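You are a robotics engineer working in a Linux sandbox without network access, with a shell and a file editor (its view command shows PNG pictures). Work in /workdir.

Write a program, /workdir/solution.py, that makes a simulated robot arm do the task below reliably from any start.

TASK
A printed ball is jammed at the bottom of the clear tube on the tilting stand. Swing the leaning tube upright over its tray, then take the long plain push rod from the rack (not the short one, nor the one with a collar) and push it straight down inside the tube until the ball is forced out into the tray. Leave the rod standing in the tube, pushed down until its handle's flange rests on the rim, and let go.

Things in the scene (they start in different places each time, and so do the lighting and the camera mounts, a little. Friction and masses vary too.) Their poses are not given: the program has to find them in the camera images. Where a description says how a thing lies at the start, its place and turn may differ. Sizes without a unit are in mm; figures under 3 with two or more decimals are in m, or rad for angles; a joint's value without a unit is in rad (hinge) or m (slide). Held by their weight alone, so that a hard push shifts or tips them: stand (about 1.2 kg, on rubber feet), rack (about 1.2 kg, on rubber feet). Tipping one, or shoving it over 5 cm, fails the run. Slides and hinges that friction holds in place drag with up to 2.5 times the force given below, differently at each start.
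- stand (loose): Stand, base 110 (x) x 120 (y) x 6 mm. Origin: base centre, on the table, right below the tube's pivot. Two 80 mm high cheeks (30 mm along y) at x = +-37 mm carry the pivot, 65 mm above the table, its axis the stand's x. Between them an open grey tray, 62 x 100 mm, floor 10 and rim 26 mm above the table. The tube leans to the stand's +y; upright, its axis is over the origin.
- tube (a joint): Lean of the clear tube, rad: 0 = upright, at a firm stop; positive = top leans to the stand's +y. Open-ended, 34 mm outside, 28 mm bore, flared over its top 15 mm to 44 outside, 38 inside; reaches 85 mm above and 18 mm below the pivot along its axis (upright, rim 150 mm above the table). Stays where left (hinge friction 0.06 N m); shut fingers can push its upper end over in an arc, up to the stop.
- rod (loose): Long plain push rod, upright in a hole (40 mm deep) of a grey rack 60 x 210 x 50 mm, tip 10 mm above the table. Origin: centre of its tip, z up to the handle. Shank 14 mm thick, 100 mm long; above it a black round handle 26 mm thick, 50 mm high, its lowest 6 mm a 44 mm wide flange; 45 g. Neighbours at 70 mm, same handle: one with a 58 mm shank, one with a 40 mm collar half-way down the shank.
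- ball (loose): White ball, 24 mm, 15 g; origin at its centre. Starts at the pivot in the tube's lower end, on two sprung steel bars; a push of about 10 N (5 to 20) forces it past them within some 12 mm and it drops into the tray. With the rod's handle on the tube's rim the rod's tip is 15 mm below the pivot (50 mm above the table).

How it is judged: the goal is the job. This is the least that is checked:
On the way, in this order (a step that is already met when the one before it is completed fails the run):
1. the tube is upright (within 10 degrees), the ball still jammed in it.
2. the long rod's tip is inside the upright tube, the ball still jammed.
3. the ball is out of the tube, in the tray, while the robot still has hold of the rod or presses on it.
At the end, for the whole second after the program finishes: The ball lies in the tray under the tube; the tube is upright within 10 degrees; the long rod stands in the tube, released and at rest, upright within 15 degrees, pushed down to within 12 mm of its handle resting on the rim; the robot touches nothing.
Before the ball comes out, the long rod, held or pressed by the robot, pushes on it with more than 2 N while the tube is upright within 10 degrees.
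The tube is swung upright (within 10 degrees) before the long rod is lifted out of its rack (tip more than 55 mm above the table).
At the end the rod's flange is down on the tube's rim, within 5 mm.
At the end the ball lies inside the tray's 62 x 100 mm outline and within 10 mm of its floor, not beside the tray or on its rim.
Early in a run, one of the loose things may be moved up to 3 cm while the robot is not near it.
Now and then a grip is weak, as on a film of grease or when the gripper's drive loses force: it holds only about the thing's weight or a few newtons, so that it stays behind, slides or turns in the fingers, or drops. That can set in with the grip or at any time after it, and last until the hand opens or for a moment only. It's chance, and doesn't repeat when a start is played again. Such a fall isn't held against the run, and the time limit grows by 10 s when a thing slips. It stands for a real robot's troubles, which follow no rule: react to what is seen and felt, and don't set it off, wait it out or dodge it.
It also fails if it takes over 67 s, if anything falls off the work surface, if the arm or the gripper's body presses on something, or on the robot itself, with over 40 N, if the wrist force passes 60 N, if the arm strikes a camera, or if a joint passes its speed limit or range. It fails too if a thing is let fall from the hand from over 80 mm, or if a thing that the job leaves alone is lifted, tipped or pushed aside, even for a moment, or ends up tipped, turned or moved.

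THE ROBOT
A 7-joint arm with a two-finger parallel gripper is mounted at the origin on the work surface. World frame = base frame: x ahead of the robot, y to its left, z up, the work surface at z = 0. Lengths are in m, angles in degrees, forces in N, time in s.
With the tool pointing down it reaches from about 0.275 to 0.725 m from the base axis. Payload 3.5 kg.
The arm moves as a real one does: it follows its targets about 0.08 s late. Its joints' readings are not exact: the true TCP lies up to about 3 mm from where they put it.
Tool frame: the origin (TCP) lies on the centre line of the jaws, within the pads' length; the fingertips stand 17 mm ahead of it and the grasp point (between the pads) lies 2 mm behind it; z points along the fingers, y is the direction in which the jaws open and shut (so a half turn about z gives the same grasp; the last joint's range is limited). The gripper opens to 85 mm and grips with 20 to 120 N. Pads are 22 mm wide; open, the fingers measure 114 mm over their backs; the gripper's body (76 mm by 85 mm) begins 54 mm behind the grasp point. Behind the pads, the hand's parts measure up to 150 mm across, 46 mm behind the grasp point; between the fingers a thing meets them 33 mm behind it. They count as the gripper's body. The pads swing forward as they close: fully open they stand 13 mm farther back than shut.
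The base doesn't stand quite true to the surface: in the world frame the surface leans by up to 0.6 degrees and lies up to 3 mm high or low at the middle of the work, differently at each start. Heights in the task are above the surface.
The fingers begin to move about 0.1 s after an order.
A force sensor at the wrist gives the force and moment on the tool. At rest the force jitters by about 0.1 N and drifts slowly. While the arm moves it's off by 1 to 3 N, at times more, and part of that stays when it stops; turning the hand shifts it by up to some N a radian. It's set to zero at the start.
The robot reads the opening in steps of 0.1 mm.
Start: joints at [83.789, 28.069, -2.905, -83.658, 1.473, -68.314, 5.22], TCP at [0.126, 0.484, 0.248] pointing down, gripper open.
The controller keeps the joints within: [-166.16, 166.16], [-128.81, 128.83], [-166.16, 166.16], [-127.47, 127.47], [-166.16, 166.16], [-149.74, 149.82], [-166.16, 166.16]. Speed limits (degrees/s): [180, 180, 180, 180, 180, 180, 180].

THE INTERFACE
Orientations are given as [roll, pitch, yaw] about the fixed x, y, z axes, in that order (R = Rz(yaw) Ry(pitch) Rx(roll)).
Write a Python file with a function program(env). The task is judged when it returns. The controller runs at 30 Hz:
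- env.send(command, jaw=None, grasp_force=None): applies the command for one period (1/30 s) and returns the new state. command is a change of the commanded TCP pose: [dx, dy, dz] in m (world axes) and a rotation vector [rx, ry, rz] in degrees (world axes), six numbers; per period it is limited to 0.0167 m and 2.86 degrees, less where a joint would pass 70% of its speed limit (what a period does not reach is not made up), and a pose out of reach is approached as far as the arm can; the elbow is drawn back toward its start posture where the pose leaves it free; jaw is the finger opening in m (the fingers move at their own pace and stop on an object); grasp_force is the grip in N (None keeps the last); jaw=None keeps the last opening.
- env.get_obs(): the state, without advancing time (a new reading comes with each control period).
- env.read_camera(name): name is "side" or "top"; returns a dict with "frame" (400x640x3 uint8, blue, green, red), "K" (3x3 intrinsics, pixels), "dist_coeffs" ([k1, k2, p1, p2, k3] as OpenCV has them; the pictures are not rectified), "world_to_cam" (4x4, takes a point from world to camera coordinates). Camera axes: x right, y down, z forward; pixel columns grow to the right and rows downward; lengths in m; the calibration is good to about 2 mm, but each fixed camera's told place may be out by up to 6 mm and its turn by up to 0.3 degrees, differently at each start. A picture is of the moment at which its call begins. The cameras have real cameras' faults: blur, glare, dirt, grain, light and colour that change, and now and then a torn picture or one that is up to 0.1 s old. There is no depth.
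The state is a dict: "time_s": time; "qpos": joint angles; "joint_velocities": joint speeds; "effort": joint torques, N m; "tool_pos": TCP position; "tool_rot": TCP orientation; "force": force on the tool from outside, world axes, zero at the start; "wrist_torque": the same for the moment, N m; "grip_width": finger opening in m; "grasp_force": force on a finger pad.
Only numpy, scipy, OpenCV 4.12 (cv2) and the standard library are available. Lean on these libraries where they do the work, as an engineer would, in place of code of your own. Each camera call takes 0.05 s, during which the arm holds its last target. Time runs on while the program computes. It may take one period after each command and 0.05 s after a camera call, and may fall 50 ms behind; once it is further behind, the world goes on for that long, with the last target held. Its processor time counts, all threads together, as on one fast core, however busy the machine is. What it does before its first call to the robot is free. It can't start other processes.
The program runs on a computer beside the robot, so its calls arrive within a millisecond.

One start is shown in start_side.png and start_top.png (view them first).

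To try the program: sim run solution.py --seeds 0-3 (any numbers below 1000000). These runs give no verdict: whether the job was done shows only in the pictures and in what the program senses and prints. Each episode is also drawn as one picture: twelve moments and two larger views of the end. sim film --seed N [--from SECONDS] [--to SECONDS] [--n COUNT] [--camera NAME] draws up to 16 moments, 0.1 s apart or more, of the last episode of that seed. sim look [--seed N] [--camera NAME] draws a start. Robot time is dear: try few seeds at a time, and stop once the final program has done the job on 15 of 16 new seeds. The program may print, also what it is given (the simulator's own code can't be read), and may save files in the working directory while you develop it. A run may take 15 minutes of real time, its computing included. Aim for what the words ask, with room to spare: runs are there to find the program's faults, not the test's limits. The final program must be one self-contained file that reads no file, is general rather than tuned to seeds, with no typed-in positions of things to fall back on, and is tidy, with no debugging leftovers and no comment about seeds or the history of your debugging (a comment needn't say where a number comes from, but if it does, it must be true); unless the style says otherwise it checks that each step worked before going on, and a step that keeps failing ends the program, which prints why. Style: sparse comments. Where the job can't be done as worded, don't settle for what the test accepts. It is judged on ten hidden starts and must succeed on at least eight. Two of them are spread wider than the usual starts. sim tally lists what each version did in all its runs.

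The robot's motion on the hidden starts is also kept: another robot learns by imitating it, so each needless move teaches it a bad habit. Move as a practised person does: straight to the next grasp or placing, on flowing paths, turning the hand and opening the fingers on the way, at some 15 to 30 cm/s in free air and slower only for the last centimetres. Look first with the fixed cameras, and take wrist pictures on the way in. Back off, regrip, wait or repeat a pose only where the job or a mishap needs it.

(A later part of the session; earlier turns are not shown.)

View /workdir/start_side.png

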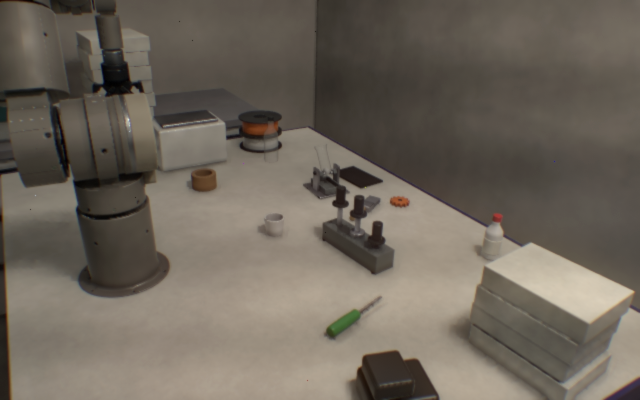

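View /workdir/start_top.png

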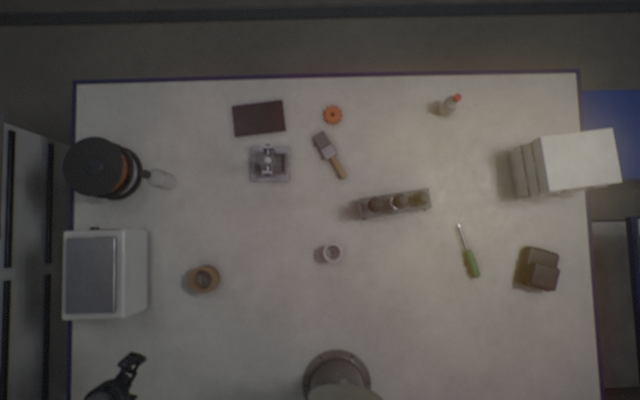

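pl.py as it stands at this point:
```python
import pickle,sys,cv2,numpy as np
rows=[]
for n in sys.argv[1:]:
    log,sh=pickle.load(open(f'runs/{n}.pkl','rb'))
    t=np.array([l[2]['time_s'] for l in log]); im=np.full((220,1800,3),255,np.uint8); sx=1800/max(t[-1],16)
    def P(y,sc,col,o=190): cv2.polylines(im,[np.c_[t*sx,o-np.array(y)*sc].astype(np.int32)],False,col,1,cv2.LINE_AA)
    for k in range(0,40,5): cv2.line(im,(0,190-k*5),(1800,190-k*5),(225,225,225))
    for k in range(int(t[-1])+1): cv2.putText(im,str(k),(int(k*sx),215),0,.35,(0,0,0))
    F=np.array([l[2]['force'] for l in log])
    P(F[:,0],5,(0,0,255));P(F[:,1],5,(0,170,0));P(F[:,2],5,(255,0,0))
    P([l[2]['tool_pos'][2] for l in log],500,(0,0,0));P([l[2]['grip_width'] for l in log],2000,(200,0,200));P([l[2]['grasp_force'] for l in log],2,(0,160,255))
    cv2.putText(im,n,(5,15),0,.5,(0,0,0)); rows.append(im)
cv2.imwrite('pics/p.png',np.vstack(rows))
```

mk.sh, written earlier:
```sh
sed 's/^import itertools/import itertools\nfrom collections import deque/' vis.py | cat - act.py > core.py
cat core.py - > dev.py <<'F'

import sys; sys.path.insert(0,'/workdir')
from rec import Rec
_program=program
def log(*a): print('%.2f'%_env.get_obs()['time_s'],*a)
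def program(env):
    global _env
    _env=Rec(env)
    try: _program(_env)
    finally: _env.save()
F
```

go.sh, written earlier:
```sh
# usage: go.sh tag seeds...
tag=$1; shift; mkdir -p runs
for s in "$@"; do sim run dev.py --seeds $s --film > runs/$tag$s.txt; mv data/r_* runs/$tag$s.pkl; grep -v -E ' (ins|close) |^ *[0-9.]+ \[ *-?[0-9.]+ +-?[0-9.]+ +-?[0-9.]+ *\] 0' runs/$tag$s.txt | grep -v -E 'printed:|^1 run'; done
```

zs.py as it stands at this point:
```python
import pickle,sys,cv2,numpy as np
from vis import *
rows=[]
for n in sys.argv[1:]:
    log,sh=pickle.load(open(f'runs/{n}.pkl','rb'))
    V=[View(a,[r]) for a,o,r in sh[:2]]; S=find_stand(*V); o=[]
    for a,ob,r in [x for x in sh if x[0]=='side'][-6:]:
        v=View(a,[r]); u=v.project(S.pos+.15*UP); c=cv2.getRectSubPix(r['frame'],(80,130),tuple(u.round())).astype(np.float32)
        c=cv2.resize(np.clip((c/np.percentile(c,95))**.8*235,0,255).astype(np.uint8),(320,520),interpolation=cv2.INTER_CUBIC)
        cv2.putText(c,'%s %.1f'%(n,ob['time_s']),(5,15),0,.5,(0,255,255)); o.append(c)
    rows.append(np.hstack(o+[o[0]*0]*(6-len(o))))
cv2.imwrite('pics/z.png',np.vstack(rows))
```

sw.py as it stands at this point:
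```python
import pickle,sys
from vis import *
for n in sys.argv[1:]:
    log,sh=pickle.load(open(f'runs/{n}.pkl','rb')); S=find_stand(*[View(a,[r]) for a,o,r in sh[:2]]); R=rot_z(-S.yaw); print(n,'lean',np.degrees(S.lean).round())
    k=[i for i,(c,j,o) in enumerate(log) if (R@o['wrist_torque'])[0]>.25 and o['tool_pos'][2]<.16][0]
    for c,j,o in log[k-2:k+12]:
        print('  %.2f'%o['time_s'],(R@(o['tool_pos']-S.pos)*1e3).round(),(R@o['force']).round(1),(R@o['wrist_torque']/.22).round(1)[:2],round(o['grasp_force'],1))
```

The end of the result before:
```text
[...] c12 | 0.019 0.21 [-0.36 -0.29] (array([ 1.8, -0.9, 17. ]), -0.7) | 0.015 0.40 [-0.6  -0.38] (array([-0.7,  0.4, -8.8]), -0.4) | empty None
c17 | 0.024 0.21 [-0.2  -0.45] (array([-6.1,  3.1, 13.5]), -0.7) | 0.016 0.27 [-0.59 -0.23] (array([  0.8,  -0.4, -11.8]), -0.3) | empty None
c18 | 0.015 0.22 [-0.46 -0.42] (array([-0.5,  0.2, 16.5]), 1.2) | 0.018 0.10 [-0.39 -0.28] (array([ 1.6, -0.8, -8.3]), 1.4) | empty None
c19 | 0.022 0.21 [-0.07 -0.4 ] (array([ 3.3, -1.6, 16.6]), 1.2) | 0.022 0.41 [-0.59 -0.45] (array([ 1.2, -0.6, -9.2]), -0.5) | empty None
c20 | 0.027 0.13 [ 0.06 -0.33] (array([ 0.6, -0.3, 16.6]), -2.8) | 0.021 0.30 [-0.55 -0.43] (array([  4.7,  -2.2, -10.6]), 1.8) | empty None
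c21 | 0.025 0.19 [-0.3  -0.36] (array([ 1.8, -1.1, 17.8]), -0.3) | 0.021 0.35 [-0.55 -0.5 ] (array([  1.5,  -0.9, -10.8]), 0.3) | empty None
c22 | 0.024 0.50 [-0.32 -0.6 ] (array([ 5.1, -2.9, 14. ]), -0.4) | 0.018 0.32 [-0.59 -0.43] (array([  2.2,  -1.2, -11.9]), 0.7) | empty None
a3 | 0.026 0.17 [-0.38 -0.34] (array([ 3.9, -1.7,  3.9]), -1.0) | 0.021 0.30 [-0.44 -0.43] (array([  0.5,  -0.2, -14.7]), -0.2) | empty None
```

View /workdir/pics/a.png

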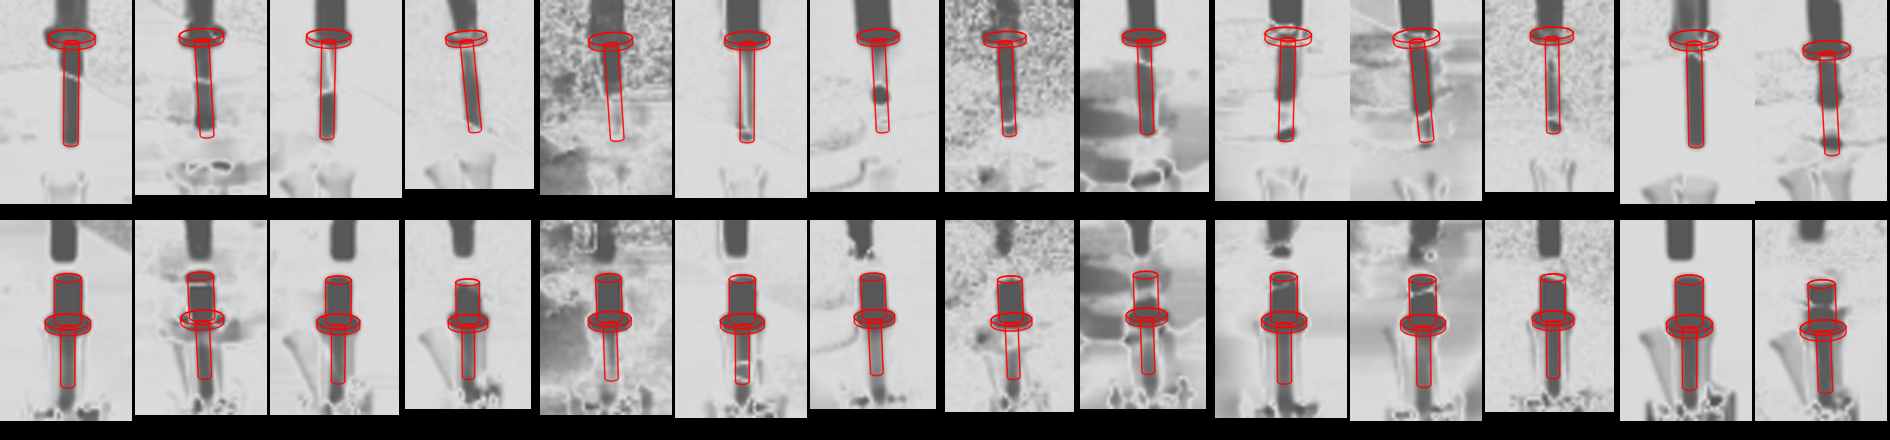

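```bash
cd /workdir; sed -i 's/S=find_stand(\*V)/S=find_stand(*V,find_rack(*V))/' zs.py; sed -i 's/S=find_stand(\*\[View(a,\[r\]) for a,o,r in sh\[:2\]\])/V=[View(a,[r]) for a,o,r in sh[:2]]; S=find_stand(*V,find_rack(*V))/' sw.py; sh mk.sh; sh go.sh e 16 22 20 18 23 24 25 26 27 28 | grep -v drawn; python3 pl.py e16 e22 e20 e18 e23 e24 e25 e26 e27 e28
```

View /workdir/pics/p.png

```text
seed 16: ran (13.49 s, 0.23 s of it while the program computed)
  peaks (forces smoothed over 0.04 s; joint_speed as a share of its limit): {'wrist_N': 9.18, 'joint_speed': 0.32}
    0.33 survey [0.639 0.076 0.   ] 4.0 [ 0.55  -0.092  0.001] 41.0 0 {-1: 0.83, 1: 0.12}
    2.51 glance [0.4 1.3 0. ]
    4.58 stop 6.6 [0.7 0.6 0.7 0.7 0.7 0.7 1.  2.7] max 1.4 lift 0.0 n 32
    5.59 glance [0.2 0.1 0. ]
    6.86 closed 0.024752 58.53531897068024 [-0.2 -0.2  0. ] 3 [-0.9 -0.6 -0.1]
    8.61 aim slid -6.2 [ 0.4 -0.2  0. ] -0.5 lean 0.1
    11.21 rim 47.4 True [0.0729] 9 [ 0.5  0.9 47.4]
    12.19 in tube (array([ -0.4,   0.2, 153.8]), np.float64(1.5))
    Done: the rod stands in the tube with its flange on the rim
seed 22: ran (15.61 s, 0.38 s of it while the program computed)
  peaks (forces smoothed over 0.04 s; joint_speed as a share of its limit): {'wrist_N': 45.83, 'joint_speed': 0.28}
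    0.47 survey [0.52  0.044 0.   ] 9.0 [ 0.549 -0.152  0.   ] -11.0 1 {-1: 2.54, 0: -0.19}
    2.36 glance [-0.2 -0.3 -0. ]
    4.42 stop 5.0 [0.5 0.6 0.5 0.6 0.5 0.5 1.1 2.9] max 1.0 lift 0.0 n 32
    5.91 glance [0.2 0.1 0. ]
    7.21 closed 0.024752 58.75833570957184 [-0.  0.  0.] 3 [-0.2  0.1 -0. ]
    The grip was weak and the rod is in the rack; taking it again
    8.91 closed 0.024633000000000002 58.75763475894928 [0. 0. 0.] 3 [-0.1 -0.   0.4]
    10.79 aim slid -2.0 [ 2.2 -1.2  0. ] -0.6 lean 0.0
    13.32 rim 49.3 True [0.0747] 10 [ 0.1  1.  49.3]
    14.31 in tube (array([ -0.5,   0.3, 152.3]), np.float64(0.6))
    Done: the rod stands in the tube with its flange on the rim
seed 20: ran (14.15 s, 0.22 s of it while the program computed)
  peaks (forces smoothed over 0.04 s; joint_speed as a share of its limit): {'wrist_N': 18.01, 'joint_speed': 0.23}
    0.32 survey [ 0.446  0.133 -0.001] -10.0 [ 0.556 -0.171  0.   ] 7.0 -1 {0: 0.1, 1: 0.91}
    2.00 glance [-0.   0.1  0. ]
    3.97 stop 8.4 [0.8 0.8 0.8 0.7 0.8 0.8 1.5 2.9] max 1.6 lift 0.1 n 28
    5.52 glance [0.2 0.2 0. ]
    7.02 closed 0.024752 58.02834212779999 [-2.3 -1.3  0. ] 9 [-0.5 -0.6  2. ]
    9.30 aim slid 0.2 [ 0.6 -0.3  0. ] -0.5 lean 0.0
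    11.87 rim 48.1 True [0.0735] 9 [-0.1  0.9 48.1]
    12.85 in tube (array([ -1.6,   0.7, 152. ]), np.float64(0.4))
    Done: the rod stands in the tube with its flange on the rim
seed 18: ran (17.62 s, 0.23 s of it while the program computed)
  peaks (forces smoothed over 0.04 s; joint_speed as a share of its limit): {'wrist_N': 15.85, 'joint_speed': 0.28}
    0.33 survey [0.522 0.29  0.001] -20.0 [ 0.598 -0.275  0.001] 14.0 0 {-1: -0.14, 1: 1.62}
    2.14 glance [0.  0.1 0. ]
    4.67 stop -3.2 [1.  1.  1.  1.  1.  0.9 1.  2.8] max 3.0 lift 0.4 n 43
    7.36 glance [0.2 0.2 0. ]
    8.89 closed 0.026061 2.127877827733755 [-2.3 -1.9  0. ] 12 [-0.7 -0.7 -1.2]
    9.46 closed 0.024752 58.75235974788666 [-0. -0.  0.] 3 [-0.   0.1  0.3]
    12.88 aim slid -2.6 [ 0.3 -0.2 -0. ] 1.4 lean 0.0
    15.38 rim 50.2 True [0.0755] 10 [-0.3  0.5 50.2]
    16.32 in tube (array([  0.3,  -0.2, 154.8]), np.float64(0.4))
    Done: the rod stands in the tube with its flange on the rim
seed 23: ran (15.45 s, 0.22 s of it while the program computed)
  peaks (forces smoothed over 0.04 s; joint_speed as a share of its limit): {'wrist_N': 43.57, 'joint_speed': 0.23}
    0.32 survey [ 0.497  0.182 -0.001] -10.0 [ 0.515 -0.171  0.   ] -19.0 -1 {0: 1.48, 1: -0.12}
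    2.03 glance [ 0.  -0.3 -0. ]
    4.03 stop 6.9 [1.  1.1 1.1 1.1 1.2 1.2 2.2 2.9] max 2.3 lift 0.1 n 30
    5.62 glance [ 0.1  0.1 -0. ]
    6.92 closed 0.024752 58.75747203826904 [0. 0. 0.] 3 [-0.1  0.  -0.4]
    The grip was weak and the rod is in the rack; taking it again
    8.38 closed 0.024633000000000002 58.733723759651184 [0. 0. 0.] 3 [ 0.  0. -0.]
    10.57 aim slid -3.6 [ 2.6 -1.3  0. ] -0.2 lean 0.0
    13.17 rim 48.0 True [0.0737] 11 [ 0.3  1.  48. ]
    14.15 in tube (array([-2.000e-01,  1.000e-01,  1.535e+02]), np.float64(0.0))
    Done: the rod stands in the tube with its flange on the rim
seed 24: ran (14.18 s, 0.22 s of it while the program computed)
  peaks (forces smoothed over 0.04 s; joint_speed as a share of its limit): {'wrist_N': 11.31, 'joint_speed': 0.28}
    0.32 survey [ 0.561  0.12  -0.001] 13.0 [ 0.489 -0.127 -0.002] -13.0 -1 {0: 1.08, 1: 0.22}
    2.17 glance [ 0.1  0.5 -0. ]
    4.70 stop -3.4 [1.3 1.4 1.5 1.6 1.5 1.5 1.6 3.2] max 1.8 lift 0.2 n 40
    6.22 glance [-0.1 -0.   0. ]
    7.52 closed 0.024752 58.648075461387634 [0. 0. 0.] 3 [-0.1  0.   0.1]
    9.40 aim slid -1.6 [-1.9  1.  -0. ] -0.5 lean 0.0
    11.90 rim 49.9 True [0.0751] 7 [ 0.4  1.1 49.9]
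    12.88 in tube (array([  0.5,  -0.3, 152.6]), np.float64(0.4))
    Done: the rod stands in the tube with its flange on the rim
seed 25: ran (16.07 s, 0.24 s of it while the program computed)
  peaks (forces smoothed over 0.04 s; joint_speed as a share of its limit): {'wrist_N': 11.47, 'joint_speed': 0.23}
    0.34 survey [0.57  0.161 0.001] 7.0 [ 0.357 -0.325  0.001] -14.0 0 {-1: -0.51, 1: 1.18}
    2.16 glance [ 0.1  0.1 -0. ]
    4.06 stop 4.1 [0.9 0.8 0.9 0.8 0.9 0.7 1.6 2.8] max 1.1 lift 0.0 n 27
    6.61 glance [ 0.   0.3 -0. ]
    7.84 closed 0.024633000000000002 58.511125445365906 [-0.2 -0.   0. ] 3 [-1.2  0.1  0.1]
    11.09 aim slid -6.5 [ 3.2 -1.7 -0. ] 0.7 lean 0.0
    13.76 rim 44.9 True [0.0704] 9 [ 0.3  1.2 44.9]
    14.78 in tube (array([ -0.5,   0.3, 153. ]), np.float64(1.0))
    Done: the rod stands in the tube with its flange on the rim
seed 26: ran (14.62 s, 0.22 s of it while the program computed)
  peaks (forces smoothed over 0.04 s; joint_speed as a share of its limit): {'wrist_N': 11.43, 'joint_speed': 0.23}
    0.32 survey [ 0.544  0.118 -0.   ] -11.0 [ 0.541 -0.193 -0.   ] 17.0 -1 {0: 0.1, 1: 1.38}
    2.27 glance [0.6 0.8 0. ]
    4.53 stop 4.1 [0.7 0.7 0.7 0.7 0.7 0.7 1.6 2.5] max 2.1 lift 0.0 n 35
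    6.05 glance [0.1 0.3 0. ]
    7.52 closed 0.024633000000000002 58.78401696681976 [-0.7 -0.6  0. ] 8 [-0.7 -0.6  1.1]
    9.77 aim slid -2.7 [ 0.2 -0.1  0. ] -0.4 lean 0.0
    12.33 rim 48.5 True [0.0745] 10 [ 0.1  0.9 48.5]
    13.32 in tube (array([  0.8,  -0.5, 153. ]), np.float64(0.6))
    Done: the rod stands in the tube with its flange on the rim
seed 27: ran (17.37 s, 0.23 s of it while the program computed)
  peaks (forces smoothed over 0.04 s; joint_speed as a share of its limit): {'wrist_N': 57.98, 'joint_speed': 0.43}
    0.63 survey [ 0.548  0.247 -0.   ] -22.0 [ 0.575 -0.243 -0.001] -33.0 -1 {0: 0.67, 1: 0.13}
    2.58 glance [-0.3 -0.5  0. ]
    5.12 stop 1.0 [1.2 1.1 1.1 1.2 1.2 1.2 1.9 3.3] max 1.4 lift 0.2 n 41
    7.07 glance [0. 0. 0.]
    8.37 closed 0.024752 58.67586314678192 [ 0.1 -0.2  0. ] 3 [ 0.   0.1 -0.2]
    The grip was weak and the rod is in the rack; taking it again
    9.97 closed 0.024752 58.74822378158569 [0. 0. 0.] 3 [-0.4  0.1 -0.9]
    12.65 aim slid -0.3 [-1.9  1.  -0.1] -1.3 lean 0.0
    15.12 rim 50.6 True [0.0757] 8 [-0.5 -0.1 50.6]
    16.07 in tube (array([  0.3,  -0.2, 150.5]), np.float64(0.2))
    Done: the rod stands in the tube with its flange on the rim
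seed 28: ran (16.59 s, 0.26 s of it while the program computed)
  peaks (forces smoothed over 0.04 s; joint_speed as a share of its limit): {'wrist_N': 10.55, 'joint_speed': 0.24}
    0.36 survey [ 0.562  0.127 -0.001] -35.0 [ 0.616 -0.177 -0.   ] 35.0 1 {-1: -0.27, 0: 1.31}
    2.58 glance [-0.2 -0.2  0. ]
    4.74 stop 0.7 [0.7 0.7 0.8 0.8 0.8 0.8 1.5 3.1] max 1.0 lift 0.1 n 31
    6.46 glance [-0.1 -0.1  0. ]
    7.72 closed 0.024871 57.258837819099426 [-0.3 -0.4  0. ] 3 [-0.8 -0.7  0.5]
    The grip was weak and the rod is in the rack; taking it again
    9.32 closed 0.024752 58.760021924972534 [-0. -0.  0.] 3 [-0.1 -0.  -0.4]
    11.78 aim slid -1.8 [-1.6  0.9  0. ] 2.1 lean 0.0
    14.31 rim 49.8 True [0.0757] 10 [ 0.2 -0.2 49.8]
    15.29 in tube (array([  0.4,  -0.2, 153. ]), np.float64(0.1))
    Done: the rod stands in the tube with its flange on the rim
```

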